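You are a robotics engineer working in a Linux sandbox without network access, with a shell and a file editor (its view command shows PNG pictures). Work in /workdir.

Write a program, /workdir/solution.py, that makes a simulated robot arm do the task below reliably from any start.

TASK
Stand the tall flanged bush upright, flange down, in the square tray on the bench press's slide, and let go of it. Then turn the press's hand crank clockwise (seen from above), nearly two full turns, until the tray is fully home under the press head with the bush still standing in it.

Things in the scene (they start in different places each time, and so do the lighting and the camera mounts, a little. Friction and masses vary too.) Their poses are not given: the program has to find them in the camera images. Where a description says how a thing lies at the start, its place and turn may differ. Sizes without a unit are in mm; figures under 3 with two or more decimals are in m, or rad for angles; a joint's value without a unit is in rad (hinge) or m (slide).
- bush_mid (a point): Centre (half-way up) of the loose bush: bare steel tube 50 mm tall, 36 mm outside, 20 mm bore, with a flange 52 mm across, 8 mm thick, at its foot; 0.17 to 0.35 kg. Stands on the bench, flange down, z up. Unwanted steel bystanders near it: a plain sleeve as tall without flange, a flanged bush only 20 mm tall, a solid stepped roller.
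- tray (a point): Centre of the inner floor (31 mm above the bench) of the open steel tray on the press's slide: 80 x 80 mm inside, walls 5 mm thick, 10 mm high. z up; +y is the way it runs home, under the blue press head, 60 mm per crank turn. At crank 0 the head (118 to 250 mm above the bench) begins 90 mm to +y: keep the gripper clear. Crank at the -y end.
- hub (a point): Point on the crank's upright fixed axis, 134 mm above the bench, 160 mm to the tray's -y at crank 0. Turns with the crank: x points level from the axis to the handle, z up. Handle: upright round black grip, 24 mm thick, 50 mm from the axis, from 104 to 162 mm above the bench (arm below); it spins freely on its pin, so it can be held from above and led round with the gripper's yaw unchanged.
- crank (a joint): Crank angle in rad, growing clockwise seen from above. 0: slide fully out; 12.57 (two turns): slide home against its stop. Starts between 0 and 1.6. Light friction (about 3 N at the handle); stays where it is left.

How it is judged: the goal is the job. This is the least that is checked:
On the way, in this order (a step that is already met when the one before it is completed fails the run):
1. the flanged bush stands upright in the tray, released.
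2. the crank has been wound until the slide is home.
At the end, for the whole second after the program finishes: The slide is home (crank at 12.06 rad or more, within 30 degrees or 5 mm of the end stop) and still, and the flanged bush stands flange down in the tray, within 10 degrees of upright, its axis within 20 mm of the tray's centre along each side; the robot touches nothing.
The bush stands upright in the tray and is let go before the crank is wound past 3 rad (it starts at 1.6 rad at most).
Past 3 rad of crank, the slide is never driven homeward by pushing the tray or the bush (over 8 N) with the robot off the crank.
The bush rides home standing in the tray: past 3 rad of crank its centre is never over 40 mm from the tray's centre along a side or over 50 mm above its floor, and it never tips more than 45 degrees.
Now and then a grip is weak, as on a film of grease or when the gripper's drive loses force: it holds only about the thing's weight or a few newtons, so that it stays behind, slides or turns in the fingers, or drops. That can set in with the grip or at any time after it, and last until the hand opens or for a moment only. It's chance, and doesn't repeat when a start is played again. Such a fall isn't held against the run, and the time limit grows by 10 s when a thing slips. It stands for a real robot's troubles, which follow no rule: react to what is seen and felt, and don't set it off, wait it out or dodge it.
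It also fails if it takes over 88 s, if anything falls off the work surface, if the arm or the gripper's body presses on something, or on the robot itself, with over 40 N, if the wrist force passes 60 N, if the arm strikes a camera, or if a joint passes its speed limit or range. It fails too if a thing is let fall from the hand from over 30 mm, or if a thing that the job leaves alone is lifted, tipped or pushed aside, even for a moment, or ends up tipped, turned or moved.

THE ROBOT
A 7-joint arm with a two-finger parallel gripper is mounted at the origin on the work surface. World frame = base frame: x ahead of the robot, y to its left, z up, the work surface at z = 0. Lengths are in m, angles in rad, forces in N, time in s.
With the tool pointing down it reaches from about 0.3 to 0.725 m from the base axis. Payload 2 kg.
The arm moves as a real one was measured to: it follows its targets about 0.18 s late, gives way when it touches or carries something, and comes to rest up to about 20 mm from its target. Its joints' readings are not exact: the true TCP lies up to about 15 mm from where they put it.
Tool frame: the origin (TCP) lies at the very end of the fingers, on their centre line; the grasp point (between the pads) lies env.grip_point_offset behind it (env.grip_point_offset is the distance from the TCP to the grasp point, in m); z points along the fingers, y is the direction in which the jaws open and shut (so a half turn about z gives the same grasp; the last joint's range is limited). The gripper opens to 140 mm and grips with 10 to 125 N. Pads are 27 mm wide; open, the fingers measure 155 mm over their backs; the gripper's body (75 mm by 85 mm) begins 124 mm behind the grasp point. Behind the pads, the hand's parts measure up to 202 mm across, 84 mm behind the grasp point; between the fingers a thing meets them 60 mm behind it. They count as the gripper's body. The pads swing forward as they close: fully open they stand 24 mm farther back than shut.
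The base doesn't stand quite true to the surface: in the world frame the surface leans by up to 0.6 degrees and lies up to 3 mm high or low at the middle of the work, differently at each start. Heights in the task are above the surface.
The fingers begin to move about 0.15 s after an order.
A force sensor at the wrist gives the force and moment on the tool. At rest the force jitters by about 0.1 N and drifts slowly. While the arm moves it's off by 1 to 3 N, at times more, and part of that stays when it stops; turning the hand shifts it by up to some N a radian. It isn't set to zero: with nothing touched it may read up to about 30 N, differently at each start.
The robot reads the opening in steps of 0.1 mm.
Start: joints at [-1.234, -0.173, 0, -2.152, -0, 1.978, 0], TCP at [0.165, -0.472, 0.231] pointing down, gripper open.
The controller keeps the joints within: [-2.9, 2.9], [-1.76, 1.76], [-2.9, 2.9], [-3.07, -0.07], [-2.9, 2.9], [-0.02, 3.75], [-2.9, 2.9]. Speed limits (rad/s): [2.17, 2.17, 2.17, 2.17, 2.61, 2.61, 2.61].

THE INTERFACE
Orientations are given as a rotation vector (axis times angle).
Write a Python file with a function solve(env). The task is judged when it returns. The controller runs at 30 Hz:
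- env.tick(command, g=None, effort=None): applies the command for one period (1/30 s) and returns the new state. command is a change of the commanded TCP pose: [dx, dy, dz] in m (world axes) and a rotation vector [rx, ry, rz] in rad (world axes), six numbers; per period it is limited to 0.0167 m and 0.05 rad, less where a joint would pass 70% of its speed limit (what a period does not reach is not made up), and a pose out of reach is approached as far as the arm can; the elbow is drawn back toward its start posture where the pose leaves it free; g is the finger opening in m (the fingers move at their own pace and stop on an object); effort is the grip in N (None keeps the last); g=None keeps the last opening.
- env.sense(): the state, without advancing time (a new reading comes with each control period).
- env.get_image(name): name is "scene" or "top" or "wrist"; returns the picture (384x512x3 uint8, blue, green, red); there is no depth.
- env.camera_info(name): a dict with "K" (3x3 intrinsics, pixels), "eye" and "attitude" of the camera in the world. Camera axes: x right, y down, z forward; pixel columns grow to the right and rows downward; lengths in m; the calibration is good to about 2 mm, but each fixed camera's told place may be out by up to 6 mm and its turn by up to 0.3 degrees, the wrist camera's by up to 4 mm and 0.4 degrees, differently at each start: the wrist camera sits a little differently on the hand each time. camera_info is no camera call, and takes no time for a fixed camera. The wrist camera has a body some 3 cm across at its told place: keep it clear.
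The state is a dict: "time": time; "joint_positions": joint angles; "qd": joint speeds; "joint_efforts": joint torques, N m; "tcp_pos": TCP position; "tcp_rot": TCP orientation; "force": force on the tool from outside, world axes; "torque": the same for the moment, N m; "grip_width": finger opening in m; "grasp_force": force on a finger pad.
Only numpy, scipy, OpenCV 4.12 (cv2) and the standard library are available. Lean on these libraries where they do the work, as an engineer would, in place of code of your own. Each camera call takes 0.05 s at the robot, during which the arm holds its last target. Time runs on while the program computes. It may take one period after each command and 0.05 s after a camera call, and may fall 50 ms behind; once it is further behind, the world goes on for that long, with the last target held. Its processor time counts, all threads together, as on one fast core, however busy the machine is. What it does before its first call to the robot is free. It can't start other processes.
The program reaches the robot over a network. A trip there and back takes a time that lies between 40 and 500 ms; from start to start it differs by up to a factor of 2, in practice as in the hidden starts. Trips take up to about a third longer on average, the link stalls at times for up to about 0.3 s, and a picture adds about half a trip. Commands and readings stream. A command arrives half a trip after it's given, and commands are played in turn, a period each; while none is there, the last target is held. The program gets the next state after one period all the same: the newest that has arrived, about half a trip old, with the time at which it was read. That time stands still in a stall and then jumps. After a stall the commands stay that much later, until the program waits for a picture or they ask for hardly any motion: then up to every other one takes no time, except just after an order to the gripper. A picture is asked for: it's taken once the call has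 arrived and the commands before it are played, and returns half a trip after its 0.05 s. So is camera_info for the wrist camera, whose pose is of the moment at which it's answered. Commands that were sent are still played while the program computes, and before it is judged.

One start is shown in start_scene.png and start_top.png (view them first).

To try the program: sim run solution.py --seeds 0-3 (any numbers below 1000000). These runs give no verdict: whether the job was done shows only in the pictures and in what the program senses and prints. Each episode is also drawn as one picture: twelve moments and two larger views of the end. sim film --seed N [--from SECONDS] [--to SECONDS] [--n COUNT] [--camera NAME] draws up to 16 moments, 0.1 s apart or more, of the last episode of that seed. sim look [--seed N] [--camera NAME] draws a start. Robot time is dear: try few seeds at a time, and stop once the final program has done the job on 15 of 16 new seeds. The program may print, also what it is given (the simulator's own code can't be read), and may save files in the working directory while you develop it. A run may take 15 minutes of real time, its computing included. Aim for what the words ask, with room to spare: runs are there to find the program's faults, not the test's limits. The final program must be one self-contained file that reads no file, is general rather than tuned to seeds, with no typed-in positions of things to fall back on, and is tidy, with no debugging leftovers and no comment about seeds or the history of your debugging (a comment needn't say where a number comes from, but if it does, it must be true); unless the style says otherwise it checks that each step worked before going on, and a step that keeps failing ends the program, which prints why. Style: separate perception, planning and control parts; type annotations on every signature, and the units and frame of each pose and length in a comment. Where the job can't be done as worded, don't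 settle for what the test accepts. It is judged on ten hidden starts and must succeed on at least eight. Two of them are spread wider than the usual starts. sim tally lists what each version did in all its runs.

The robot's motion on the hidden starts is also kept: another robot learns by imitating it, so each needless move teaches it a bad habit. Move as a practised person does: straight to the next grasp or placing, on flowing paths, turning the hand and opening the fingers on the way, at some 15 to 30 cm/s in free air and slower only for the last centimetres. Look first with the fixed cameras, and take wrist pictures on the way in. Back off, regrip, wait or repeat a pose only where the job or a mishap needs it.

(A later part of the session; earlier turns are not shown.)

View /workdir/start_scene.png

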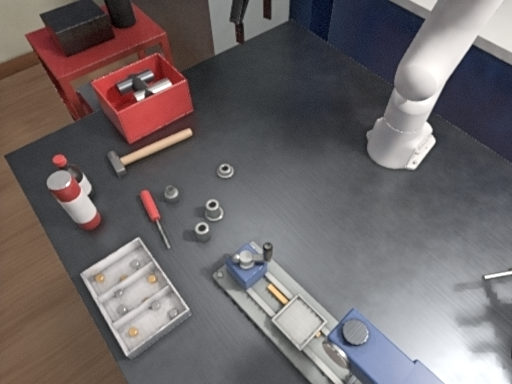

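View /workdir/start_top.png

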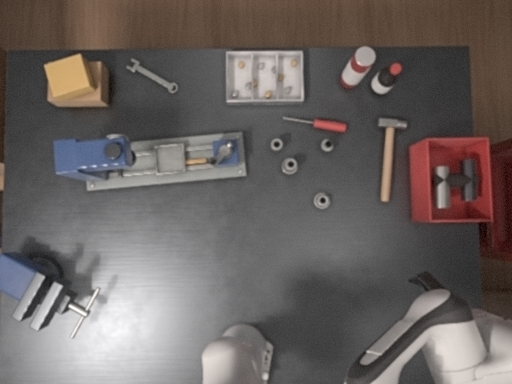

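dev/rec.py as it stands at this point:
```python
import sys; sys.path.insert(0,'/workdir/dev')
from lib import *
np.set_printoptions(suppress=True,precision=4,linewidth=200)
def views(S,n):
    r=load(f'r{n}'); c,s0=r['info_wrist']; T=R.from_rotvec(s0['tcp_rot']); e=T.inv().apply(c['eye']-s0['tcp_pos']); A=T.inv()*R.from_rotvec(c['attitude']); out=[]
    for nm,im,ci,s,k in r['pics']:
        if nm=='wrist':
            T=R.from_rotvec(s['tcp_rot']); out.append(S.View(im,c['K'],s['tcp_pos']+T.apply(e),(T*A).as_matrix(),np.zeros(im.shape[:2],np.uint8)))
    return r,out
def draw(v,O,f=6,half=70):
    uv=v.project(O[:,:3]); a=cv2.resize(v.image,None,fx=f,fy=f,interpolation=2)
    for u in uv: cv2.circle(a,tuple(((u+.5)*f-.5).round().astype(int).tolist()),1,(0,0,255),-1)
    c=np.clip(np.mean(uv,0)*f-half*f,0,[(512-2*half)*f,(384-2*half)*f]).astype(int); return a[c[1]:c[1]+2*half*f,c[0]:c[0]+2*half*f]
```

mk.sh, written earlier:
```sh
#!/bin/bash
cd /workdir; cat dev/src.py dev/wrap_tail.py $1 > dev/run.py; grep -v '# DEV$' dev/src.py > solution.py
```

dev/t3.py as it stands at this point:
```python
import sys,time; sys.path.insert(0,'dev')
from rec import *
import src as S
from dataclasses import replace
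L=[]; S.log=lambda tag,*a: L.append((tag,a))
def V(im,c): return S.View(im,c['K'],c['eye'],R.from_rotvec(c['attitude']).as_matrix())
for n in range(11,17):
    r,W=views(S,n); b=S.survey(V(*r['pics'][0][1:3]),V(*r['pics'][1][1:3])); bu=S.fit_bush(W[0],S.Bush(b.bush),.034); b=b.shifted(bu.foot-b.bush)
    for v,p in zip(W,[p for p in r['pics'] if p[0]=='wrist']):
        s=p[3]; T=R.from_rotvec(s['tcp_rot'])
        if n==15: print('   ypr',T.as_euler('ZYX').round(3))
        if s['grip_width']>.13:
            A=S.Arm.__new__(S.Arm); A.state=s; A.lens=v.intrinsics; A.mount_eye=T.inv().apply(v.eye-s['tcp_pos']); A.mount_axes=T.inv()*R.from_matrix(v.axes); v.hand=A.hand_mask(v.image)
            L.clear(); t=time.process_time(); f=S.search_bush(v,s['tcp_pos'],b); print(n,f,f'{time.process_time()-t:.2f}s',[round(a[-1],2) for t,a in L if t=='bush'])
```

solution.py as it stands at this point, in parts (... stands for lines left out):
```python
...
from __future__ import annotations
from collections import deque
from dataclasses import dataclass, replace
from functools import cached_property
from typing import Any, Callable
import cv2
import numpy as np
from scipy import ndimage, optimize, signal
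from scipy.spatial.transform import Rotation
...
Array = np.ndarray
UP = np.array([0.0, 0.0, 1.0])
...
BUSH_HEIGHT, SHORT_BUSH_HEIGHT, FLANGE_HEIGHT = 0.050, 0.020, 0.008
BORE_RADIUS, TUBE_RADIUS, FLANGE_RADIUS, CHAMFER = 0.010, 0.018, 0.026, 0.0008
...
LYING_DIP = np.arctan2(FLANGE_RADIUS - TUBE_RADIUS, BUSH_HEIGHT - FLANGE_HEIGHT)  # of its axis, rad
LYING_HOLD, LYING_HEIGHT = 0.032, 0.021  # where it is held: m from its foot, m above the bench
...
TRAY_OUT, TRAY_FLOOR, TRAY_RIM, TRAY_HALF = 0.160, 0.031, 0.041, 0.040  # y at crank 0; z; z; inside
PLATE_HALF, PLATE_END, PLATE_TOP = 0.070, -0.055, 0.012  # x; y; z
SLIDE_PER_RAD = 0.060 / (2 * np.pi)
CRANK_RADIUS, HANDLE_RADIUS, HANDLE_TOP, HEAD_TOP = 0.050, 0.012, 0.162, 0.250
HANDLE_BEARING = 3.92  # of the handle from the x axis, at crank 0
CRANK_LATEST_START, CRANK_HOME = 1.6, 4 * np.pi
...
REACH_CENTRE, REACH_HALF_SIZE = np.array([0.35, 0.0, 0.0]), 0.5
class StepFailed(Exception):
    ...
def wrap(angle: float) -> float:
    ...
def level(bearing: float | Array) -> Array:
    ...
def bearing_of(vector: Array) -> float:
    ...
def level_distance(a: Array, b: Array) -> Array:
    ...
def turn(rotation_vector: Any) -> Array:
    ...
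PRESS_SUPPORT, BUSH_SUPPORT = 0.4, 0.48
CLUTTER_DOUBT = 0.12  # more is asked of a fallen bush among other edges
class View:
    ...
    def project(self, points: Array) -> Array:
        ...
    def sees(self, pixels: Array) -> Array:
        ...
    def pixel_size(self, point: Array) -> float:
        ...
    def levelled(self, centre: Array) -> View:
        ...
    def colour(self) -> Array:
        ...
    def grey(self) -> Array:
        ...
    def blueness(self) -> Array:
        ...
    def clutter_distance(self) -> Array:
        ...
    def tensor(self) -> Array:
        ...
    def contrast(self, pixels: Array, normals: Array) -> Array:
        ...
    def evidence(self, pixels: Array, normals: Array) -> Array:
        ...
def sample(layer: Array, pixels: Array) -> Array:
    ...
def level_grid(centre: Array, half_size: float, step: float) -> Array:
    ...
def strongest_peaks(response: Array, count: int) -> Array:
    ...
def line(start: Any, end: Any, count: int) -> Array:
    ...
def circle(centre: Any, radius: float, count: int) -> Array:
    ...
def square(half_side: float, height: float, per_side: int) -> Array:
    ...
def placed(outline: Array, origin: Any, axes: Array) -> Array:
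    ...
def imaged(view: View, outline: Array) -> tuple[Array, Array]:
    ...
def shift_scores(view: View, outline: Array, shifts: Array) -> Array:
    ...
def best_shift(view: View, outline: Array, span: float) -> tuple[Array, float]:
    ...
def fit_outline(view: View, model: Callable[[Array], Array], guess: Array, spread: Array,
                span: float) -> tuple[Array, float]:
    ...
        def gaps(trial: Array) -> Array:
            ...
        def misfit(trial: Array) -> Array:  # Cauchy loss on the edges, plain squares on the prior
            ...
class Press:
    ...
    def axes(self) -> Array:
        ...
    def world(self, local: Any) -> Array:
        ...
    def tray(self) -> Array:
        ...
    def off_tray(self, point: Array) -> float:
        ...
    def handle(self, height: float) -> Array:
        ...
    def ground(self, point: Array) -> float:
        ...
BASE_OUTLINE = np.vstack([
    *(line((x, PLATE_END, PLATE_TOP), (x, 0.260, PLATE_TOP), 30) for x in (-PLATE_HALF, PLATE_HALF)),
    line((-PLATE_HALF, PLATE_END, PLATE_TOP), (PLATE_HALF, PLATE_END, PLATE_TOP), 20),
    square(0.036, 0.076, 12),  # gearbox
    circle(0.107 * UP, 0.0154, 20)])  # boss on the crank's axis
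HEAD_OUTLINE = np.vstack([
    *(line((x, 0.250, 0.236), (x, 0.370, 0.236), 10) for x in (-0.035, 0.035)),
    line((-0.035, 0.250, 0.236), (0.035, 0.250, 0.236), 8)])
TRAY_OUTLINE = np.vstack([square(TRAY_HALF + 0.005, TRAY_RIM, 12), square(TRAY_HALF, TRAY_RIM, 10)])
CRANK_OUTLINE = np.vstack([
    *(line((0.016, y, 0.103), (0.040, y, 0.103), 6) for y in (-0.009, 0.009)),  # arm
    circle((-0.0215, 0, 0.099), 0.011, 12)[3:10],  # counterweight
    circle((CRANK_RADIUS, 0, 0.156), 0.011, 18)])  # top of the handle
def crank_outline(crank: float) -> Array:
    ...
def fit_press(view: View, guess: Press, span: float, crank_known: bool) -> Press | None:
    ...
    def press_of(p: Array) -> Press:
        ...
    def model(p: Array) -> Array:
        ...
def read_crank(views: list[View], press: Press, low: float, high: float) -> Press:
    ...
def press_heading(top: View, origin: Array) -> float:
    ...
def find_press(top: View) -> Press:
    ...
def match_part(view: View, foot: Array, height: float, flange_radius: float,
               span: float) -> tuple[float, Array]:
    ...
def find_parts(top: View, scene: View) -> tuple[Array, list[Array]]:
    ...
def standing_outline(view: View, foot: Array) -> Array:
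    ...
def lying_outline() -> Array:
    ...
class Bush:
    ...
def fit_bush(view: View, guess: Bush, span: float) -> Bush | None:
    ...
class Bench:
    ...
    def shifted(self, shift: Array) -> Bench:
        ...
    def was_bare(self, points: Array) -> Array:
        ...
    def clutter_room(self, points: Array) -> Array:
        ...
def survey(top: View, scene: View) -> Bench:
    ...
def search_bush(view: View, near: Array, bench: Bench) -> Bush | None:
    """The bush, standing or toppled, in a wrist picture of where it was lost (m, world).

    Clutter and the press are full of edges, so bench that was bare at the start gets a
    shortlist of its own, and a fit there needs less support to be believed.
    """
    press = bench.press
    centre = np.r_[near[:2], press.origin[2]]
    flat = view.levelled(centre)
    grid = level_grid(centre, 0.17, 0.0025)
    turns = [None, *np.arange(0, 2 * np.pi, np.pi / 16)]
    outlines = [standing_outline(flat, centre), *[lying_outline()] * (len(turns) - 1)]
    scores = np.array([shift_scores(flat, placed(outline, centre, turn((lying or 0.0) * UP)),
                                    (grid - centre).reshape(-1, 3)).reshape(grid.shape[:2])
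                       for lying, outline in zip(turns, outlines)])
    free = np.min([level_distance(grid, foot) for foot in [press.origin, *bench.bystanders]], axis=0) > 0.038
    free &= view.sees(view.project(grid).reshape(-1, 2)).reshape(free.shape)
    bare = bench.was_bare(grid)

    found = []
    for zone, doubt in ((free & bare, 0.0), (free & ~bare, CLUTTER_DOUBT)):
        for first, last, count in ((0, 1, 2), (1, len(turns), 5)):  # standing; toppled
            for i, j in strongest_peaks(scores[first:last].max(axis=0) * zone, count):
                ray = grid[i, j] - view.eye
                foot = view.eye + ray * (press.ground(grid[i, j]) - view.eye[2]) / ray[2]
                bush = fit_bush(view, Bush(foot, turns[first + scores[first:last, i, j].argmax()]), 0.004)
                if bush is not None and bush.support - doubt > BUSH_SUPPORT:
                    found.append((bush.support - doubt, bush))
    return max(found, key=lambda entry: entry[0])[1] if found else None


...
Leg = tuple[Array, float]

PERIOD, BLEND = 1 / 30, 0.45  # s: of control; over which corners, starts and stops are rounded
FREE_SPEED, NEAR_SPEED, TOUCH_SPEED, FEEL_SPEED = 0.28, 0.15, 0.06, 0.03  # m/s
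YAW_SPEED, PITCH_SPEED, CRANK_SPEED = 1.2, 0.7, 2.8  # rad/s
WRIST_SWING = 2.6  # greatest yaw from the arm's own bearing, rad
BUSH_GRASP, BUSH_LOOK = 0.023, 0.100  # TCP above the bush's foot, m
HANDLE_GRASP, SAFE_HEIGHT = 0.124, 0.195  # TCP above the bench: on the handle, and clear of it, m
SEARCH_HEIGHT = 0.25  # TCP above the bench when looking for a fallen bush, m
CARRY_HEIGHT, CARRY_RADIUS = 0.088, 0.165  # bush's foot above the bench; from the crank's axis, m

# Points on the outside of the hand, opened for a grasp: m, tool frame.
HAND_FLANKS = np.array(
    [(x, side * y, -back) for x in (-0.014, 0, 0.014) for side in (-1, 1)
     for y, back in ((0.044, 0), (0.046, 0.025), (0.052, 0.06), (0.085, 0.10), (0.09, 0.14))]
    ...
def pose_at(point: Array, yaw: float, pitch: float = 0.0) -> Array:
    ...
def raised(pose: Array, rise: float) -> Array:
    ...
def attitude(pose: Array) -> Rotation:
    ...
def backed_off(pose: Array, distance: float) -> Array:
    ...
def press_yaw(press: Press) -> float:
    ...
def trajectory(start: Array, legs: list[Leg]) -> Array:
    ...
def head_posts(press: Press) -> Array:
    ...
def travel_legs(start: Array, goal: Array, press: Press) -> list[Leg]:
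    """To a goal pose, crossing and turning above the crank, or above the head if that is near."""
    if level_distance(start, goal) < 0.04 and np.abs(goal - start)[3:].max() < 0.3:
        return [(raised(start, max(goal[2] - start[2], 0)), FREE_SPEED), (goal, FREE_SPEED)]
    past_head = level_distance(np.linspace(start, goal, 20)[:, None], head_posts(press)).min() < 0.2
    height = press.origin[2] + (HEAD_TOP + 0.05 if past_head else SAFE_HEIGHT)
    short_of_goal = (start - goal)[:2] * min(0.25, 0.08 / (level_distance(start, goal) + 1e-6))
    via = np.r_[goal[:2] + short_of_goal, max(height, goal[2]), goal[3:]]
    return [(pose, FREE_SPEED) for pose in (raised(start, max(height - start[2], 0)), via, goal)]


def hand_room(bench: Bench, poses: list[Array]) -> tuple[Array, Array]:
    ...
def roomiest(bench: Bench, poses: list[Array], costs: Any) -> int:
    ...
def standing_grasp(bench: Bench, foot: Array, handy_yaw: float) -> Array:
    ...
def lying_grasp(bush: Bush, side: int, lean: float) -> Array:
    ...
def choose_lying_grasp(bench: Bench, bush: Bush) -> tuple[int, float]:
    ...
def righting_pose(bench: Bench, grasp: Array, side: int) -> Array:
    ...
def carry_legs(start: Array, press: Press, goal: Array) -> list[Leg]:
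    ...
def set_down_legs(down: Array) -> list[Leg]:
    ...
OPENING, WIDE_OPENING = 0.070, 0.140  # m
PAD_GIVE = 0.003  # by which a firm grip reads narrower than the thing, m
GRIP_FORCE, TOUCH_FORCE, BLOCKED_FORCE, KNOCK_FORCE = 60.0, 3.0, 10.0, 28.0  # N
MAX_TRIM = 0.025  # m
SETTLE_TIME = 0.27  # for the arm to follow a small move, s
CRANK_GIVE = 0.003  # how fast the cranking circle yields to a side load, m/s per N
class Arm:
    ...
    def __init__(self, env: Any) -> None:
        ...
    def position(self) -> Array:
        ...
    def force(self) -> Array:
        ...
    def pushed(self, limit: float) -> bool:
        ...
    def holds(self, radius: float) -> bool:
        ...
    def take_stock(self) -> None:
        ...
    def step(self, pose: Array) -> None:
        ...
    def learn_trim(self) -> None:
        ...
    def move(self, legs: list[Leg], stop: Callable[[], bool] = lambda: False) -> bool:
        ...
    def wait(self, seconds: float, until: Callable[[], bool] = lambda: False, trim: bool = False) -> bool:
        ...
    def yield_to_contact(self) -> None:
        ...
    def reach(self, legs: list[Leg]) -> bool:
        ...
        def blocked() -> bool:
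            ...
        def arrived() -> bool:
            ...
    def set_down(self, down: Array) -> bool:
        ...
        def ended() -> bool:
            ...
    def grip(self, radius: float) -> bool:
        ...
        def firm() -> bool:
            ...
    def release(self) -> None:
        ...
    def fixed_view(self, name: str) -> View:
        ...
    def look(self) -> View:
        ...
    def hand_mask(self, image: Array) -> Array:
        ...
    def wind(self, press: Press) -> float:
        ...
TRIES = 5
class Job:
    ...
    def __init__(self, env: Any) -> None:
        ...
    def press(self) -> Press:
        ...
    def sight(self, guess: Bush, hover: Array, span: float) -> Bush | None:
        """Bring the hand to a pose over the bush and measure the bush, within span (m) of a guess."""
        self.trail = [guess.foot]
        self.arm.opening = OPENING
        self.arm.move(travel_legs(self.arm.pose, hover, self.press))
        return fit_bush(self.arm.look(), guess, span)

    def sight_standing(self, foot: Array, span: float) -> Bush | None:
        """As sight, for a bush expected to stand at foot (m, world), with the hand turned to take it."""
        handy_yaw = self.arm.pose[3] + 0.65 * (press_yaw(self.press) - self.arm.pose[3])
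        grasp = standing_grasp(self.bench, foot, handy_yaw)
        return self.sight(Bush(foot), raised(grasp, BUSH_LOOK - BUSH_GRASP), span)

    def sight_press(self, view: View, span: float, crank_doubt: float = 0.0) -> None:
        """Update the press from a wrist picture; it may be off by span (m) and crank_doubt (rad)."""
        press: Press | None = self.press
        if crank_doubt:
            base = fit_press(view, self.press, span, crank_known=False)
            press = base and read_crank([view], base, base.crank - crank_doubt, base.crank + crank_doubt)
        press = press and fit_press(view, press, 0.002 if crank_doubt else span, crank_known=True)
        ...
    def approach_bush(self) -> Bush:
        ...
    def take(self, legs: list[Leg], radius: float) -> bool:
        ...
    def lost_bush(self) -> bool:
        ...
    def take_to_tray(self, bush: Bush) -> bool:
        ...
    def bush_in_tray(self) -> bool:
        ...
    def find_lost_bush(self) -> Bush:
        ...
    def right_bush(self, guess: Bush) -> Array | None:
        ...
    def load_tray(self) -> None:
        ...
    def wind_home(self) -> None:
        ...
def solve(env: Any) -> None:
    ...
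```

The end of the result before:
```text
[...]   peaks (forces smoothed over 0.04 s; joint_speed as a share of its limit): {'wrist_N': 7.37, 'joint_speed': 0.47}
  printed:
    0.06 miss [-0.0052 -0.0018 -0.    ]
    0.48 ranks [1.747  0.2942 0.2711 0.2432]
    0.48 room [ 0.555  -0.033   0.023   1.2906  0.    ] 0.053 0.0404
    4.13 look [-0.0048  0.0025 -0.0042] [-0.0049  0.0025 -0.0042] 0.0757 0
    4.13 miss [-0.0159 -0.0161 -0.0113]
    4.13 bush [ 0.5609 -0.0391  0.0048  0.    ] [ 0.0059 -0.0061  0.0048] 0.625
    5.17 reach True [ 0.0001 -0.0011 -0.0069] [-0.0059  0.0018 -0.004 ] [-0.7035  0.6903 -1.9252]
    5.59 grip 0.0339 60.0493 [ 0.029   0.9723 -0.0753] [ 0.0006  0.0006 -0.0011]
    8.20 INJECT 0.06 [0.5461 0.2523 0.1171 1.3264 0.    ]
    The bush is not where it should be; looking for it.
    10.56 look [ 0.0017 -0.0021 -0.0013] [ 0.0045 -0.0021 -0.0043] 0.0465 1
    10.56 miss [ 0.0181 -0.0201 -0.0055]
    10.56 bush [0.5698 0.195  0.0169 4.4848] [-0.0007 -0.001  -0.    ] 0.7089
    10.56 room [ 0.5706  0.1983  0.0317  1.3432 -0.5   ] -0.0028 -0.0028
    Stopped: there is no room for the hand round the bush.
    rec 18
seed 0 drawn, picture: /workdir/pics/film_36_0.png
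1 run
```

```bash
cd /workdir; python3 - <<'E'
import sys; sys.path.insert(0,'dev')
from rec import *
for t,tag,a in load('r17')['log']:
    if tag=='trace' and 5.3<t<7.2: print(round(t,2),a[2],a[3].round(1),a[4],round(a[5],1))
g=lambda n,k:cv2.resize([p[1] for p in load(f'r{n}')['pics'] if p[0]=='wrist'][k],None,fx=1.8,fy=1.8,interpolation=2)
cv2.imwrite('/tmp/a.png',np.hstack([g(18,1),g(17,1)]))
E
```

View /tmp/a.png

```text
5.32 [ 0.5053 -0.0721  0.0266] [-0.  -0.2 -0.4] 0.069958 0.0
5.35 [ 0.5058 -0.0721  0.027 ] [-0.  -0.2 -0.3] 0.069958 0.0
5.38 [ 0.5062 -0.0721  0.0272] [ 0.3 -0.5 -0.4] 0.069958 0.0
5.42 [ 0.5068 -0.0721  0.0275] [ 0.3 -0.5 -0.4] 0.069958 0.0
5.45 [ 0.5072 -0.0721  0.0277] [ 0.  -0.7 -0.4] 0.065968 0.0
5.47 [ 0.5073 -0.0722  0.0278] [ 0.  -0.7 -0.3] 0.062111000000000006 0.0
5.5 [ 0.5075 -0.0722  0.028 ] [-0.  -0.5 -0.2] 0.053865 0.0
5.55 [ 0.5077 -0.0723  0.0281] [-0.  -0.3 -0.2] 0.041496000000000005 1.0
5.58 [ 0.5081 -0.0724  0.0281] [-1.2  0.7  1.2] 0.035644 27.0
5.61 [ 0.5093 -0.0728  0.0293] [-1.2  0.7  1.2] 0.033782 59.3
5.63 [ 0.5098 -0.0729  0.0296] [ 1.2 -0.2 -0.7] 0.033782 59.2
5.67 [ 0.5098 -0.073   0.0295] [ 1.2 -0.2 -1.6] 0.033782 59.2
5.71 [ 0.5096 -0.0731  0.0293] [ 0.5 -0.1 -2.4] 0.033782 59.2
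5.74 [ 0.5094 -0.0731  0.0289] [ 0.3 -0.  -2.6] 0.033782 59.2
5.77 [ 0.5095 -0.0733  0.0288] [ 0.4 -0.1 -2.4] 0.033782 59.3
5.8 [ 0.5097 -0.0735  0.0289] [ 0.3 -0.1  1.1] 0.033782 59.1
5.84 [ 0.5098 -0.0736  0.029 ] [ 0.2 -0.1  1.3] 0.033782 59.1
5.88 [ 0.5098 -0.0736  0.0289] [ 0.  -0.1  1.1] 0.034979 33.8
5.92 [ 0.5097 -0.0737  0.0289] [ 0.   0.1 -0.5] 0.035112000000000004 31.4
5.95 [ 0.5097 -0.0737  0.0289] [ 0.  -0.1 -0.5] 0.035245 30.4
5.99 [ 0.5097 -0.0736  0.0289] [ 0.1 -0.  -0.2] 0.035245 30.2
6.02 [ 0.5097 -0.0736  0.0289] [ 0.1 -0.1  0. ] 0.035245 30.1
6.05 [ 0.5097 -0.0736  0.0288] [ 0.1 -0.1  0.4] 0.035245 30.1
6.08 [ 0.5097 -0.0736  0.0289] [ 0.1 -0.1  0.6] 0.035245 30.1
6.12 [ 0.5098 -0.0736  0.0289] [-0.  -0.   0.6] 0.035245 30.0
6.16 [ 0.5099 -0.0736  0.029 ] [-0.  -0.  -0.3] 0.035245 29.9
6.18 [ 0.51   -0.0737  0.0292] [-0.  -0.  -1.7] 0.035245 29.7
6.22 [ 0.5102 -0.0739  0.0296] [ 0.3 -0.1 -2.9] 0.035245 29.6
6.25 [ 0.5107 -0.0741  0.0304] [ 0.4  0.1 -3.2] 0.035245 29.3
6.28 [ 0.5113 -0.0744  0.0318] [ 0.4  0.2 -3.6] 0.035245 28.6
6.32 [ 0.5117 -0.0747  0.0338] [-0.2  0.4 -3.6] 0.035112000000000004 16.2
6.36 [ 0.5123 -0.0752  0.0375] [-0.8  0.4 -2.7] 0.034181 8.7
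6.38 [ 0.5126 -0.0755  0.0404] [-0.8 -0.1 -2.7] 0.034048 10.6
6.42 [ 0.513  -0.076   0.0448] [ 0.2 -0.1 -2.2] 0.033649000000000005 15.3
6.44 [ 0.5132 -0.0763  0.0485] [ 0.3  0.  -2.2] 0.033117 20.3
6.48 [ 0.5134 -0.0768  0.055 ] [ 0.7  0.  -1.3] 0.031521 26.7
6.52 [ 0.5145 -0.0774  0.0608] [ 1.   0.3 -1.3] 0.018088 0.0
6.55 [ 0.515  -0.0778  0.0669] [ 1.2  0.3 -0.9] 0.004655 0.0
6.58 [ 0.5151 -0.0781  0.073 ] [1.2 0.1 0.4] 0.00039900000000000005 0.0
6.62 [ 0.515  -0.0783  0.0791] [ 0.8 -0.6  0.5] 0.0 0.0
6.64 [ 0.5147 -0.0783  0.0836] [ 0.8 -0.6  0.5] 0.0 0.0
6.67 [ 0.514  -0.0782  0.0893] [ 1.5 -0.2  0.6] 0.0 0.0
6.7 [ 0.5133 -0.078   0.0933] [1.5 0.9 0.8] 0.0 0.0
6.75 [ 0.511  -0.0774  0.1007] [1.1 1.  0.8] 0.0 0.0
6.78 [ 0.509  -0.0767  0.105 ] [1.1 0.9 0.5] 0.0 0.0
6.81 [ 0.5071 -0.0761  0.1078] [ 1.1  0.  -1. ] 0.0 0.0
6.86 [ 0.5026 -0.0747  0.1121] [ 1.1 -0.1 -1. ] 0.0 0.0
6.88 [ 0.5002 -0.0741  0.1137] [-0.2 -0.7 -0.7] 0.0 0.0
6.92 [ 0.4972 -0.0735  0.1154] [-0.2 -0.7 -0.2] 0.0 0.0
6.94 [ 0.4951 -0.0731  0.1164] [-0.4 -0.1 -0.4] 0.0023940000000000003 0.0
6.97 [ 0.4926 -0.0727  0.1174] [-1.  -0.1 -0.4] 0.009975000000000001 0.0
7.02 [ 0.49   -0.0723  0.1184] [-1.   0.2 -0.4] 0.020216 0.0
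7.04 [ 0.4886 -0.0721  0.119 ] [-0.8  0.5 -0.4] 0.026467 0.0
7.07 [ 0.4874 -0.072   0.1197] [-0.5  0.2 -0.8] 0.032718000000000004 0.0
7.12 [ 0.4854 -0.0718  0.1217] [-0.4 -0.1 -0.8] 0.04522 0.0
7.14 [ 0.4845 -0.0717  0.1232] [ 0.1 -0.1 -0.9] 0.051471 0.0
7.17 [ 0.4836 -0.0716  0.125 ] [ 0.6 -0.1 -0.9] 0.057722 0.0
```

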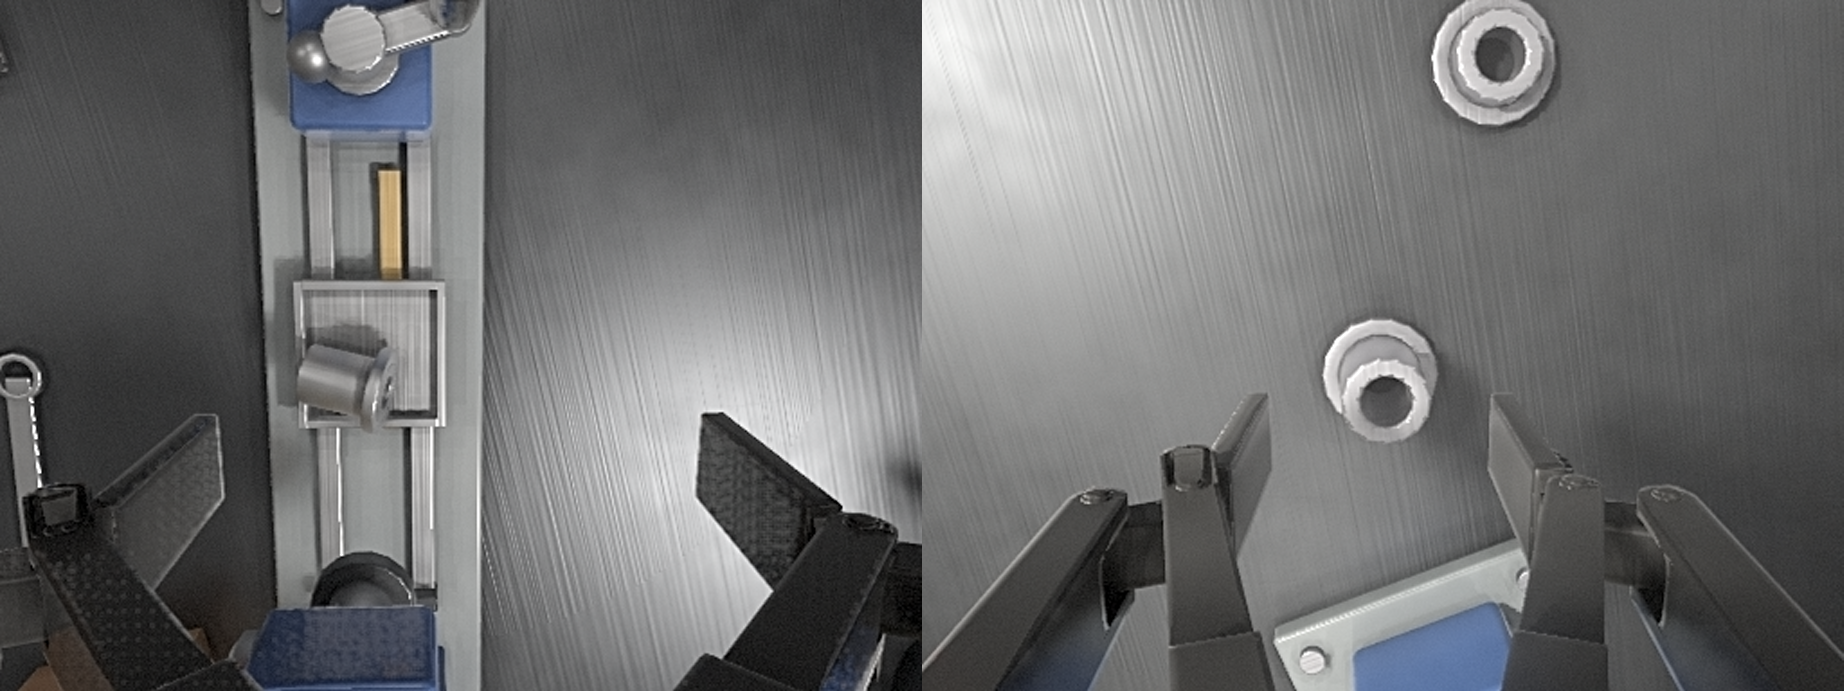

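```bash
cd /workdir; python3 - <<'E'
s=open('dev/src.py').read()
def rep(a,b,n=1):
    global s
    assert s.count(a)==n,(s.count(a),a); s=s.replace(a,b)
rep('''    bare = bench.was_bare(grid)
''','''    coloured = np.abs(sample(view.blueness, view.project(grid + 0.03 * UP))) > 0.1
    free &= ~ndimage.binary_dilation(coloured, iterations=3)
    bare = bench.was_bare(grid)
''')
rep('''    def sight_standing(self, foot: Array, span: float) -> Bush | None:
        """As sight, for a bush expected to stand at foot (m, world), with the hand turned to take it."""
        handy_yaw = self.arm.pose[3] + 0.65 * (press_yaw(self.press) - self.arm.pose[3])
''','''    def sight_standing(self, foot: Array, span: float) -> Bush | None:
        """As sight, for a bush expected to stand at foot (m, world), with the hand turned to take it.

        On a longer way there the hand also does most of its turn toward the work at the press.
        """
        share = 0.65 if level_distance(self.arm.pose, foot) > SHORT_HOP else 0.0
        handy_yaw = self.arm.pose[3] + share * (press_yaw(self.press) - self.arm.pose[3])
''')
rep("level_distance(start, goal) < 0.04 and np.abs(goal - start)[3:].max() < 0.3","level_distance(start, goal) < SHORT_HOP and np.abs(goal - start)[3:].max() < 0.4")
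rep("SEARCH_HEIGHT = 0.25","SHORT_HOP = 0.08  # a move that needs no climb above the crank, m\nSEARCH_HEIGHT = 0.25")
open('dev/src.py','w').write(s)
E
sed -i 's/range(11,17)/range(11,19)/' dev/t3.py; OPENBLAS_NUM_THREADS=1 python3 dev/t3.py | grep -v ypr | cut -c1-220; dev/mk.sh; awk 'length>112{print FILENAME": "FNR": "length}' solution.py; cat solution.py | sed -n '440,1100p'
```

```text
11 Bush(foot=array([ 0.6768, -0.0269,  0.0056]), lying=None, support=0.8163265306122449) 0.88s [0.82, 0.22, 0.35, 0.42, 0.39, 0.27, 0.32, 0.38, 0.28, 0.22, 0.25, 0.41, 0.25, 0.45]
12 Bush(foot=array([0.4834, 0.2682, 0.0304]), lying=None, support=0.8229166666666666) 0.82s [0.0, 0.0, 0.15, 0.11, 0.11, 0.14, 0.11, 0.82, 0.37, 0.44, 0.38, 0.37, 0.41, 0.35]
13 Bush(foot=array([ 0.3929, -0.1083,  0.0069]), lying=1.4695031488807686, support=0.6582278481012658) 0.80s [0.28, 0.32, 0.66, 0.25, 0.23, 0.22, 0.33, 0.25, 0.24, 0.34, 0.2, 0.22, 0.22, 0.0]
13 Bush(foot=array([ 0.4058, -0.0756,  0.0097]), lying=None, support=0.7835051546391752) 0.82s [0.78, 0.12, 0.39, 0.46, 0.32, 0.14, 0.0, 0.14, 0.2, 0.52, 0.26, 0.0, 0.24, 0.25]
14 Bush(foot=array([0.6473, 0.3119, 0.0029]), lying=2.17606977268443, support=0.5316455696202531) 0.77s [0.29, 0.22, 0.53, 0.25, 0.18, 0.14, 0.19, 0.34, 0.32, 0.25, 0.29, 0.28, 0.38, 0.38]
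14 Bush(foot=array([0.6465, 0.3083, 0.0041]), lying=2.1708159675851597, support=0.7088607594936709) 0.77s [0.34, 0.39, 0.71, 0.0, 0.37, 0.14, 0.15, 0.29, 0.17, 0.28, 0.34, 0.29, 0.31, 0.3]
14 None 0.80s [0.2, 0.23, 0.29, 0.35, 0.25, 0.19, 0.18, 0.23, 0.27, 0.18, 0.3, 0.27, 0.35, 0.48]
15 Bush(foot=array([0.6261, 0.1266, 0.0038]), lying=0.4118633725443412, support=0.6455696202531646) 0.79s [0.3, 0.18, 0.65, 0.38, 0.33, 0.32, 0.29, 0.19, 0.29, 0.49, 0.28, 0.39, 0.4, 0.42]
16 Bush(foot=array([ 0.3687, -0.1614,  0.0045]), lying=4.480133405739921, support=0.8354430379746836) 0.73s [0.32, 0.28, 0.84, 0.23, 0.23, 0.23, 0.0, 0.0, 0.0, 0.0, 0.0, 0.0, 0.0, 0.0]
17 Bush(foot=array([0.2978, 0.2286, 0.0042]), lying=3.947773665542412, support=0.6455696202531646) 0.79s [0.3, 0.13, 0.65, 0.0, 0.28, 0.16, 0.15, 0.3, 0.3, 0.23, 0.48, 0.38, 0.29, 0.33]
18 None 0.81s [0.41, 0.33, 0.34, 0.34, 0.37, 0.22, 0.17, 0.38, 0.41, 0.44, 0.48, 0.35, 0.43, 0.32]
solution.py: 1017: 117
def lying_outline() -> Array:
    """Outline of the toppled bush, about the ground under its hold, its top end toward +x."""
    rims = [circle(z * UP, radius, 32)[9:24] for z, radius in
            ((0, FLANGE_RADIUS), (FLANGE_HEIGHT, FLANGE_RADIUS), (BUSH_HEIGHT, TUBE_RADIUS))]
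    sides = [line((0, side * radius, low), (0, side * radius, high), count) for side in (-1, 1)
             for radius, low, high, count in ((TUBE_RADIUS, 0.012, BUSH_HEIGHT, 13),
                                              (FLANGE_RADIUS, 0, FLANGE_HEIGHT, 4))]
    about_hold = placed(np.vstack(rims + sides), -LYING_HOLD * UP, np.eye(3))
    return placed(about_hold, LYING_HEIGHT * UP, turn([0, np.pi / 2 + LYING_DIP, 0]))


@dataclass(frozen=True)
class Bush:
    foot: Array  # m, world; of a toppled bush, the ground under its hold
    lying: float | None = None  # if toppled, the bearing from its flange to its top: rad, world
    support: float = 0.0  # of the fit that found it


def fit_bush(view: View, guess: Bush, span: float) -> Bush | None:
    """The bush in a wrist picture, within span (m) of a guess; None if it is not there."""
    standing = guess.lying is None
    outline = standing_outline(view, guess.foot) if standing else lying_outline()
    spread = np.array([0.005, 0.005, 0.008, 1e-6] if standing else [0.005, 0.005, 0.002, 0.15])
    fitted, support = fit_outline(view, lambda p: placed(outline, p[:3], turn(p[3] * UP)),
                                  np.r_[guess.foot, guess.lying or 0.0], spread, span)
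    return Bush(fitted[:3], None if standing else float(fitted[3]), support) if support > BUSH_SUPPORT else None


@dataclass(frozen=True)
class Bench:
    """What the fixed cameras showed at the start; the press is kept up to date."""
    top: View
    scene: View
    press: Press
    bush: Array  # its foot: m, world
    bystanders: list[Array]  # their feet: m, world

    def shifted(self, shift: Array) -> Bench:
        """The same with everything moved by shift (m, world)."""
        top, scene = (replace(view, eye=view.eye + shift) for view in (self.top, self.scene))
        press = replace(self.press, origin=self.press.origin + shift)
        return Bench(top, scene, press, self.bush + shift, [foot + shift for foot in self.bystanders])

    def was_bare(self, points: Array) -> Array:
        """Which bench points (m, n, 3; world) had nothing on or right beside them at the start."""
        x, y, _ = np.moveaxis((points - self.press.origin) @ self.press.axes, -1, 0)
        off_press = (np.abs(x) > PLATE_HALF + 0.02) | (y < PLATE_END - 0.02)
        room = sample(self.top.clutter_distance, self.top.project(points)) * self.top.pixel_size(points[0, 0])
        return off_press & (room > 0.02)

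    def clutter_room(self, points: Array) -> Array:
        """Distance (m) that the two views prove between points (m, n, 3) and anything else."""
        return np.max([sample(view.clutter_distance, view.project(points)) * view.pixel_size(points[0, 0])
                       for view in (self.top, self.scene)], axis=0)


def survey(top: View, scene: View) -> Bench:
    """Find the press and the parts, all as the top camera puts them."""
    press = find_press(top)
    in_scene = fit_press(scene, press, 0.022, crank_known=False)
    if in_scene is not None:
        scene = replace(scene, eye=scene.eye + press.origin - in_scene.origin)
    press = read_crank([top, scene], press, -0.1, CRANK_LATEST_START + 0.15)
    return Bench(top, scene, press, *find_parts(top, scene))


def search_bush(view: View, near: Array, bench: Bench) -> Bush | None:
    """The bush, standing or toppled, in a wrist picture of where it was lost (m, world).

    Clutter and the press are full of edges, so bench that was bare at the start gets a
    shortlist of its own, and a fit there needs less support to be believed.
    """
    press = bench.press
    centre = np.r_[near[:2], press.origin[2]]
    flat = view.levelled(centre)
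    grid = level_grid(centre, 0.17, 0.0025)
    turns = [None, *np.arange(0, 2 * np.pi, np.pi / 16)]
    outlines = [standing_outline(flat, centre), *[lying_outline()] * (len(turns) - 1)]
    scores = np.array([shift_scores(flat, placed(outline, centre, turn((lying or 0.0) * UP)),
                                    (grid - centre).reshape(-1, 3)).reshape(grid.shape[:2])
                       for lying, outline in zip(turns, outlines)])
    free = np.min([level_distance(grid, foot) for foot in [press.origin, *bench.bystanders]], axis=0) > 0.038
    free &= view.sees(view.project(grid).reshape(-1, 2)).reshape(free.shape)
    coloured = np.abs(sample(view.blueness, view.project(grid + 0.03 * UP))) > 0.1
    free &= ~ndimage.binary_dilation(coloured, iterations=3)
    bare = bench.was_bare(grid)

    found = []
    for zone, doubt in ((free & bare, 0.0), (free & ~bare, CLUTTER_DOUBT)):
        for first, last, count in ((0, 1, 2), (1, len(turns), 5)):  # standing; toppled
            for i, j in strongest_peaks(scores[first:last].max(axis=0) * zone, count):
                ray = grid[i, j] - view.eye
                foot = view.eye + ray * (press.ground(grid[i, j]) - view.eye[2]) / ray[2]
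                bush = fit_bush(view, Bush(foot, turns[first + scores[first:last, i, j].argmax()]), 0.004)
                if bush is not None and bush.support - doubt > BUSH_SUPPORT:
                    found.append((bush.support - doubt, bush))
    return max(found, key=lambda entry: entry[0])[1] if found else None


# ==========================================================================================
# Planning
# ==========================================================================================

# A pose is [x, y, z, yaw, pitch]: the TCP (m, world), the bearing of the tool's x axis (rad),
# and the hand's lean from upright toward that bearing (rad). A leg is a pose and the speed
# (m/s) at which to go there.
Leg = tuple[Array, float]

PERIOD, BLEND = 1 / 30, 0.45  # s: of control; over which corners, starts and stops are rounded
FREE_SPEED, NEAR_SPEED, TOUCH_SPEED, FEEL_SPEED = 0.28, 0.15, 0.06, 0.03  # m/s
YAW_SPEED, PITCH_SPEED, CRANK_SPEED = 1.2, 0.7, 2.8  # rad/s
WRIST_SWING = 2.6  # greatest yaw from the arm's own bearing, rad
BUSH_GRASP, BUSH_LOOK = 0.023, 0.100  # TCP above the bush's foot, m
HANDLE_GRASP, SAFE_HEIGHT = 0.124, 0.195  # TCP above the bench: on the handle, and clear of it, m
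SHORT_HOP = 0.08  # a move that needs no climb above the crank, m
SEARCH_HEIGHT = 0.25  # TCP above the bench when looking for a fallen bush, m
CARRY_HEIGHT, CARRY_RADIUS = 0.088, 0.165  # bush's foot above the bench; from the crank's axis, m

# Points on the outside of the hand, opened for a grasp: m, tool frame.
HAND_FLANKS = np.array(
    [(x, side * y, -back) for x in (-0.014, 0, 0.014) for side in (-1, 1)
     for y, back in ((0.044, 0), (0.046, 0.025), (0.052, 0.06), (0.085, 0.10), (0.09, 0.14))]
    + [(x, y, -back) for x in (-0.04, 0.04) for y in (-0.045, 0.045) for back in (0.14, 0.19, 0.25)]
    + [(-0.09, 0, -0.215)]  # camera
    + [(x, y, -back) for x in (-0.06, 0.06) for y in (-0.06, 0.06) for back in (0.33, 0.43)])  # wrist


def pose_at(point: Array, yaw: float, pitch: float = 0.0) -> Array:
    return np.r_[point, yaw, pitch]


def raised(pose: Array, rise: float) -> Array:
    """The pose higher by rise (m)."""
    return pose + [0, 0, rise, 0, 0]


def attitude(pose: Array) -> Rotation:
    """The tool's orientation (world) at a pose."""
    return Rotation.from_euler("ZYX", [pose[3], pose[4], np.pi])


def backed_off(pose: Array, distance: float) -> Array:
    """The pose drawn back along the fingers by a distance (m)."""
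    return pose - np.r_[attitude(pose).apply(distance * UP), 0, 0]


def press_yaw(press: Press) -> float:
    """Yaw (rad) for work at the press: jaws across the slide, wrist camera away from the head."""
    return wrap(press.heading + np.pi / 2)


def trajectory(start: Array, legs: list[Leg]) -> Array:
    """One pose per period along the legs, smoothly from rest to rest."""
    poses = np.array([start, *(pose for pose, _ in legs)])
    steps = np.diff(poses, axis=0)
    durations = np.maximum(np.linalg.norm(steps[:, :3], axis=1) / [speed for _, speed in legs],
                           np.linalg.norm(steps[:, 3:] / [YAW_SPEED, PITCH_SPEED], axis=1))
    knots = np.r_[0, np.cumsum(durations + 1e-6)]
    window = signal.windows.hann(round(BLEND / PERIOD) + 2)[1:-1]
    times = PERIOD * np.arange(2 - len(window), np.ceil(knots[-1] / PERIOD) + len(window))
    return np.column_stack([np.convolve(np.interp(times, knots, column), window / window.sum(), "valid")
                            for column in poses.T])


def head_posts(press: Press) -> Array:
    """Bench points (m, world) under a row of posts that together cover the press's head."""
    return press.world([(0, y, 0) for y in (0.29, 0.33, 0.37, 0.41)])


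def travel_legs(start: Array, goal: Array, press: Press) -> list[Leg]:
    """To a goal pose, crossing and turning above the crank, or above the head if that is near."""
    if level_distance(start, goal) < SHORT_HOP and np.abs(goal - start)[3:].max() < 0.4:
        return [(raised(start, max(goal[2] - start[2], 0)), FREE_SPEED), (goal, FREE_SPEED)]
    past_head = level_distance(np.linspace(start, goal, 20)[:, None], head_posts(press)).min() < 0.2
    height = press.origin[2] + (HEAD_TOP + 0.05 if past_head else SAFE_HEIGHT)
    short_of_goal = (start - goal)[:2] * min(0.25, 0.08 / (level_distance(start, goal) + 1e-6))
    via = np.r_[goal[:2] + short_of_goal, max(height, goal[2]), goal[3:]]
    return [(pose, FREE_SPEED) for pose in (raised(start, max(height - start[2], 0)), via, goal)]


def hand_room(bench: Bench, poses: list[Array]) -> tuple[Array, Array]:
    """For each pose, the open hand's clearance (m) from the press and the bystanders,
    and a figure of merit (m) that also counts the other clutter in the pictures."""
    press = bench.press
    points = np.array([pose[:3] + attitude(pose).apply(HAND_FLANKS) for pose in poses])
    posts = [(foot, FLANGE_RADIUS, BUSH_HEIGHT) for foot in bench.bystanders]  # foot (world), radius, height
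    posts += [(press.origin, 0.05, 0.11), (press.handle(0), HANDLE_RADIUS, HANDLE_TOP)]
    posts += [(foot, 0.05, HEAD_TOP) for foot in head_posts(press)]
    posts += [(press.tray - TRAY_FLOOR * UP, 0.055, TRAY_RIM)]
    clearance = np.min([np.maximum(level_distance(points, foot) - radius, points[..., 2] - foot[2] - height)
                        for foot, radius, height in posts], axis=(0, 2))
    return clearance, clearance.clip(max=0.03) + 0.7 * bench.clutter_room(points).min(axis=1).clip(max=0.015)


def roomiest(bench: Bench, poses: list[Array], costs: Any) -> int:
    """Index of the pose with the best room for the hand, less its cost (m)."""
    clearance, merit = hand_room(bench, poses)
    best = int(np.argmax(merit - costs))
    if clearance[best] < 0:
        raise StepFailed("there is no room for the hand round the bush")
    return best


def standing_grasp(bench: Bench, foot: Array, handy_yaw: float) -> Array:
    """Pose for taking the bush that stands at foot (m, world), near handy_yaw (rad) if there is room."""
    yaws = bearing_of(foot) + np.arange(-WRIST_SWING, WRIST_SWING, 0.05)
    poses = [pose_at(foot + BUSH_GRASP * UP, yaw) for yaw in yaws]
    return poses[roomiest(bench, poses, 0.003 * np.abs(yaws - handy_yaw))]


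def lying_grasp(bush: Bush, side: int, lean: float) -> Array:
    """Pose for taking a toppled bush, leaning (rad) toward its top end, which lies to the tool's
    +x (side 1) or -x (side -1)."""
    arm_bearing = bearing_of(bush.foot)
    yaw = arm_bearing + wrap(bearing_of(side * level(bush.lying)) - arm_bearing)
    return backed_off(pose_at(bush.foot + LYING_HEIGHT * UP, yaw, side * lean), -0.007)


def choose_lying_grasp(bench: Bench, bush: Bush) -> tuple[int, float]:
    """Side and lean for lying_grasp: the more lean, the more fully the bush can be righted."""
    options = [(side, lean) for side in (-1, 1) for lean in (0.5, 0.25, 0.0)
               if abs(lying_grasp(bush, side, lean)[3] - bearing_of(bush.foot)) < WRIST_SWING]
    costs = [0.004 * side - 0.02 * lean for side, lean in options]
    return options[roomiest(bench, [lying_grasp(bush, *option) for option in options], costs)]


def righting_pose(bench: Bench, grasp: Array, side: int) -> Array:
    """Pose that sets a bush taken by lying_grasp on its flange, on a bare patch of bench. The
    hand then lies over, across the arm's reach; the last few degrees are left to gravity."""
    pitch = float(np.clip(grasp[4] - side * (np.pi / 2 + LYING_DIP), -1.15, 1.25))
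    hub = bench.press.origin
    spots = np.array([radius * level(bearing_of(hub) - away) + hub[2] * UP
                      for radius in np.arange(0.36, 0.53, 0.04) for away in np.arange(0, 1.1, 0.1)])
    bare = (bench.clutter_room(spots[None]) * bench.was_bare(spots[None]))[0].clip(max=0.08)
    poses, costs = [], []
    for spot, room in zip(spots, bare):
        for swing in (-1.7, 1.7):
            yaw = bearing_of(spot) + wrap(swing + (np.pi if pitch < 0 else 0))
< truncated lines 251-377 >
...].mean(axis=0)
            self.trim = (self.trim + 0.08 * calm * (offset - self.trim)).clip(-MAX_TRIM, MAX_TRIM)

    def move(self, legs: list[Leg], stop: Callable[[], bool] = lambda: False) -> bool:
        """Follow the legs; False if stop() cut the move short."""
        knock = max(KNOCK_FORCE, np.linalg.norm(self.force) + 10)
        for pose in trajectory(self.pose, legs):
            stride = pose - self.pose
            self.step(pose)
            self.learn_trim()
            if self.pushed(knock):
                self.yield_to_contact()
                raise StepFailed("the hand ran into something")
            if stop():
                for share in (0.5, 0.2):
                    self.step(self.pose + share * stride)
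                return False
        return True

    def wait(self, seconds: float, until: Callable[[], bool] = lambda: False, trim: bool = False) -> bool:
        """Hold the pose, learning the trim if asked; True as soon as until() is met."""
        for _ in range(round(seconds / PERIOD)):
            if until():
                return True
            self.step(self.pose)
            if trim:
                self.learn_trim()
        return False

    def yield_to_contact(self) -> None:
        """Bring the target back to where the hand is, so that it stops pushing."""
        start, here = self.pose, np.r_[self.position, self.pose[3:]]
        count = 4 + int(np.linalg.norm(here - start) / 0.012)
        for i in range(count):
            self.step(start + (i + 1) / count * (here - start))

    def reach(self, legs: list[Leg]) -> bool:
        """Follow the legs to a grasp; True once the TCP is there without having touched anything."""
        def blocked() -> bool:
            return self.pushed(BLOCKED_FORCE)

        def arrived() -> bool:
            miss = attitude(self.pose).inv().apply(self.position - self.pose[:3])  # m, tool frame
            return bool(np.linalg.norm(miss / [0.005, 0.011, 0.008]) < 1)

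        there = self.move(legs, blocked) and self.wait(4.0, lambda: arrived() or blocked(), trim=True)
        return there and not blocked()

    def set_down(self, down: Array) -> bool:
        """Lower the held bush toward a pose until something bears it; False if that is not felt."""
        borne = deque([False] * 2, maxlen=2)

        def ended() -> bool:
            early = self.position[2] - down[2] > 0.01  # then only a clear push counts
            borne.append(self.force[2] > (2.5 * TOUCH_FORCE if early else TOUCH_FORCE))
            return all(borne) or not self.holds(TUBE_RADIUS)

        self.move(set_down_legs(down), ended)
        return all(borne)

    def grip(self, radius: float) -> bool:
        """Close the fingers; True once they press firmly on a round thing of this radius (m)."""
        def firm() -> bool:
            return bool(self.state["grasp_force"] > GRIP_FORCE / 2)

        self.opening = 0.0
        self.wait(2.0, lambda: firm() or self.state["grip_width"] < 2 * radius + 0.002)
        self.wait(0.4 + PERIOD * self.backlog, firm)
        return firm() and self.holds(radius)

    def release(self) -> None:
        """Stop pushing, open the fingers and wait until they have begun to part."""
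        width = min(self.state["grip_width"] + 0.004, OPENING - 0.003)
        self.opening = OPENING
        if self.pushed(TOUCH_FORCE):
            self.yield_to_contact()
        if not self.wait(2.5, lambda: self.state["grip_width"] > width):
            raise StepFailed("the fingers do not open")

    def fixed_view(self, name: str) -> View:
        image, camera = self.env.get_image(name), self.env.camera_info(name)
        return View(image, camera["K"], camera["eye"], turn(camera["attitude"]))

    def look(self) -> View:
        """A wrist picture, taken as the arm comes to rest."""
        self.wait(SETTLE_TIME)
        image = self.env.get_image("wrist")
        self.state = self.env.sense()
        self.take_stock()
        tool = Rotation.from_rotvec(self.state["tcp_rot"])
        return View(image, self.lens, self.position + tool.apply(self.mount_eye),
                    (tool * self.mount_axes).as_matrix(), self.hand_mask(image))

    def hand_mask(self, image: Array) -> Array:
        """Pixels of a wrist picture that the fingers, and a bush in them, may cover."""
        view = View(image, self.lens, self.mount_eye, self.mount_axes.as_matrix())  # tool frame
        inner = self.state["grip_width"] / 2 - 0.002
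        blocks = [(-0.016, side * inner, side * 0.2) for side in (-1, 1)]  # from x on, y to y: m
        blocks += [(-0.034, -0.029, 0.029)] if self.holds(TUBE_RADIUS) else []
        mask = np.zeros(image.shape[:2], np.uint8)
        for x, y0, y1 in blocks:
            corners = np.array([(x, y0, 0), (x, y1, 0), (0.2, y1, 0), (0.2, y0, 0)])
            cv2.fillConvexPoly(mask, view.project(corners).astype(np.int32), 1)
        return mask

    def wind(self, press: Press) -> float:
        """Lead the gripped handle clockwise until the end stop is felt or the handle is lost.

        The arm is soft, so its target runs ahead of the handle along the tangent, and the circle
        gives way to any force that does not turn the crank. Returns the angle reached (rad).
        """
        zero = press.heading + HANDLE_BEARING  # the handle's bearing at crank 0: rad, world
        throw = CRANK_RADIUS * level(zero - press.crank)
        hub = self.position - throw  # m, world
        centre, radius = self.pose[:3] - throw, CRANK_RADIUS  # of the target's circle: m, world
        led = reached = press.crank  # rad
        rate, lead = 0.0, 0.0  # rad/s; m along the tangent
        drags = [0.0]  # N against the turning
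        while self.holds(HANDLE_RADIUS) and not self.pushed(KNOCK_FORCE) and lead < 0.05:
            rate = min(rate + 5 * PERIOD, CRANK_SPEED, np.sqrt(8 * max(CRANK_HOME - led, 0)))
            led += rate * PERIOD
            lead += 0.25 * (0.012 + 0.12 * rate * CRANK_RADIUS - lead) if rate else FEEL_SPEED * PERIOD
            self.trim[:2] *= 0.95
            target = centre + radius * level(zero - led) + lead * level(zero - led - np.pi / 2)
            self.step(np.r_[target, self.pose[3:]])

            reached += wrap(zero - bearing_of(self.position - hub) - reached)
            outward = level(zero - reached)
            strain = 0.0 if self.stalled else self.force @ outward  # N
            centre = centre + CRANK_GIVE * PERIOD * (strain * outward + 0.5 * self.force[2] * UP)
            radius += 0.3 * CRANK_GIVE * PERIOD * strain
            drags.append(self.force @ level(zero - reached + np.pi / 2))
            if not rate and reached > CRANK_HOME - 0.35 and min(drags[-2:]) > np.median(drags) + 2.5:
                break
        return reached


# ==========================================================================================
# The job
# ==========================================================================================

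TRIES = 5


class Job:
    """The steps of the job, each checked before the next, and the recovery from a slip."""

    def __init__(self, env: Any) -> None:
        self.arm = Arm(env)
        self.bench = survey(self.arm.fixed_view("top"), self.arm.fixed_view("scene"))
        self.trail: list[Array] = []  # where the bush has been since it was last seen: m, world

    @property
    def press(self) -> Press:
        return self.bench.press

    def sight(self, guess: Bush, hover: Array, span: float) -> Bush | None:
        """Bring the hand to a pose over the bush and measure the bush, within span (m) of a guess."""
        self.trail = [guess.foot]
        self.arm.opening = OPENING
        self.arm.move(travel_legs(self.arm.pose, hover, self.press))
        return fit_bush(self.arm.look(), guess, span)

    def sight_standing(self, foot: Array, span: float) -> Bush | None:
        """As sight, for a bush expected to stand at foot (m, world), with the hand turned to take it.

        On a longer way there the hand also does most of its turn toward the work at the press.
        """
        share = 0.65 if level_distance(self.arm.pose, foot) > SHORT_HOP else 0.0
        handy_yaw = self.arm.pose[3] + share * (press_yaw(self.press) - self.arm.pose[3])
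        grasp = standing_grasp(self.bench, foot, handy_yaw)
        return self.sight(Bush(foot), raised(grasp, BUSH_LOOK - BUSH_GRASP), span)

    def sight_press(self, view: View, span: float, crank_doubt: float = 0.0) -> None:
        """Update the press from a wrist picture; it may be off by span (m) and crank_doubt (rad)."""
        press: Press | None = self.press
        if crank_doubt:
            base = fit_press(view, self.press, span, crank_known=False)
            press = base and read_crank([view], base, base.crank - crank_doubt, base.crank + crank_doubt)
        press = press and fit_press(view, press, 0.002 if crank_doubt else span, crank_known=True)
        if press is None:
            raise StepFailed("the wrist camera does not show the press")
        self.bench = replace(self.bench, press=press)

    def approach_bush(self) -> Bush:
        """Go to the bush, measure it from close by, and align the bench with that."""
        bush = self.sight_standing(self.bench.bush, 0.034)
        bush = bush or self.sight_standing(self.find_lost_bush().foot, 0.025)
        if bush is None:
            raise StepFailed("the wrist camera does not show the bush")
        self.bench = self.bench.shifted(bush.foot - self.bench.bush)
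        return bush

    def take(self, legs: list[Leg], radius: float) -> bool:
        """Reach for a round thing of this radius (m) and grip it, or else open the hand again."""
        if self.arm.reach(legs) and self.arm.grip(radius):
            return True
        self.arm.release()
        return False

    def lost_bush(self) -> bool:
        """Whether the bush has left the hand; keeps the trail."""
        self.trail.append(self.arm.position)
        return not self.arm.holds(TUBE_RADIUS)

    def take_to_tray(self, bush: Bush) -> bool:
        """From over the standing bush: take it, carry it to the tray, set it down and let go."""
        arm = self.arm
        grasp = pose_at(bush.foot + BUSH_GRASP * UP, arm.pose[3])
        if not self.take([(raised(grasp, 0.055), NEAR_SPEED), (grasp, NEAR_SPEED)], TUBE_RADIUS):
            return False
        hang = attitude(arm.pose).inv().apply(bush.foot - arm.position) * [1, 0, 1]  # foot: m, tool frame
        over_tray = self.press.tray + (CARRY_HEIGHT - TRAY_FLOOR + hang[2]) * UP
        if not arm.move(carry_legs(arm.pose, self.press, pose_at(over_tray, press_yaw(self.press))), self.lost_bush):
            return False
        view = arm.look()
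        if self.lost_bush():
            return False
        self.sight_press(view, 0.024)
        if not arm.set_down(pose_at(self.press.tray - attitude(arm.pose).apply(hang), arm.pose[3])):
            print("The bush was not felt to land; looking whether it has.")
        arm.release()
        return True

    def bush_in_tray(self) -> bool:
        """Look at the tray and the crank on the way to the handle; True if the bush stands in the tray."""
        arm = self.arm
        off_bush = raised(arm.pose, max(self.press.tray[2] + BUSH_HEIGHT + 0.04 - arm.pose[2], 0))
        lookout = pose_at(self.press.world([-0.012, 0.065, SAFE_HEIGHT]), press_yaw(self.press))
        arm.opening = OPENING
        arm.move([(off_bush, FREE_SPEED), (lookout, FREE_SPEED)])
        view = arm.look()
        self.sight_press(view, 0.02, crank_doubt=0.6)
        bush = fit_bush(view, Bush(self.press.tray), 0.02)
        return bush is not None and self.press.off_tray(bush.foot) < TRAY_HALF - FLANGE_RADIUS - 0.002

    def find_lost_bush(self) -> Bush:
        """Look down on the bush's trail, from its end back, with the fingers out of the way."""
        spots = self.trail[-1:]
        for point in reversed(self.trail):
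            if level_distance(point, spots[-1]) > 0.15:
                spots.append(point)
        for spot in spots:
            within_reach = min(level_distance(spot, np.zeros(3)), 0.66) * level(bearing_of(spot))
            self.arm.opening = WIDE_OPENING
            lookout = pose_at(within_reach + (self.press.origin[2] + SEARCH_HEIGHT) * UP, self.arm.pose[3])
            self.arm.move(travel_legs(self.arm.pose, lookout, self.press))
            bush = search_bush(self.arm.look(), spot, self.bench)
            if bush is not None:
                return bush
        raise StepFailed("the bush has fallen and cannot be found")

    def right_bush(self, guess: Bush) -> Array | None:
        """Take the toppled bush and stand it on bare bench; returns its foot (m, world) if that was done."""
        arm = self.arm
        side, lean = choose_lying_grasp(self.bench, guess)
        bush = self.sight(guess, backed_off(lying_grasp(guess, side, lean), 0.10), 0.012)
        if bush is None:
            return None
        grasp = lying_grasp(bush, side, lean)
        grasp[3] = arm.pose[3] + wrap(grasp[3] - arm.pose[3])
        if not self.take([(backed_off(grasp, 0.06), NEAR_SPEED), (grasp, TOUCH_SPEED)], TUBE_RADIUS):
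            return None
        down = righting_pose(self.bench, grasp, side)
        if not arm.move(travel_legs(arm.pose, raised(down, 0.07), self.press), self.lost_bush):
            return None
        arm.wait(SETTLE_TIME + PERIOD * arm.lag)  # the roll has shifted the force sensor's zero
        arm.take_stock()
        arm.set_down(down)
        foot = np.r_[arm.position[:2], self.press.origin[2]]
        arm.release()
        arm.move([(raised(backed_off(arm.pose, 0.02), 0.08), FREE_SPEED)])
        return foot

    def load_tray(self) -> None:
        """Get the bush standing in the tray, released."""
        bush: Bush | None = self.approach_bush()
        for _ in range(TRIES):
            if bush is not None and self.take_to_tray(bush) and self.bush_in_tray():
                return
            if bush is not None and level_distance(self.trail[-1], bush.foot) < 0.03:
                print("The bush stayed behind; taking it again.")
                foot: Array | None = bush.foot
            else:
                print("The bush is not where it should be; looking for it.")
                found = self.find_lost_bush()
                foot = found.foot if found.lying is None else self.right_bush(found)
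                if foot is not None and self.press.off_tray(foot) < 0.005 and self.bush_in_tray():
                    return
            bush = None if foot is None else self.sight_standing(foot, 0.025)
        raise StepFailed(f"the bush is not standing in the tray after {TRIES} tries")

    def wind_home(self) -> None:
        """Wind the slide to its stop and leave the hand clear above the crank."""
        arm = self.arm
        for _ in range(TRIES):
            grasp = pose_at(self.press.handle(HANDLE_GRASP), press_yaw(self.press))
```

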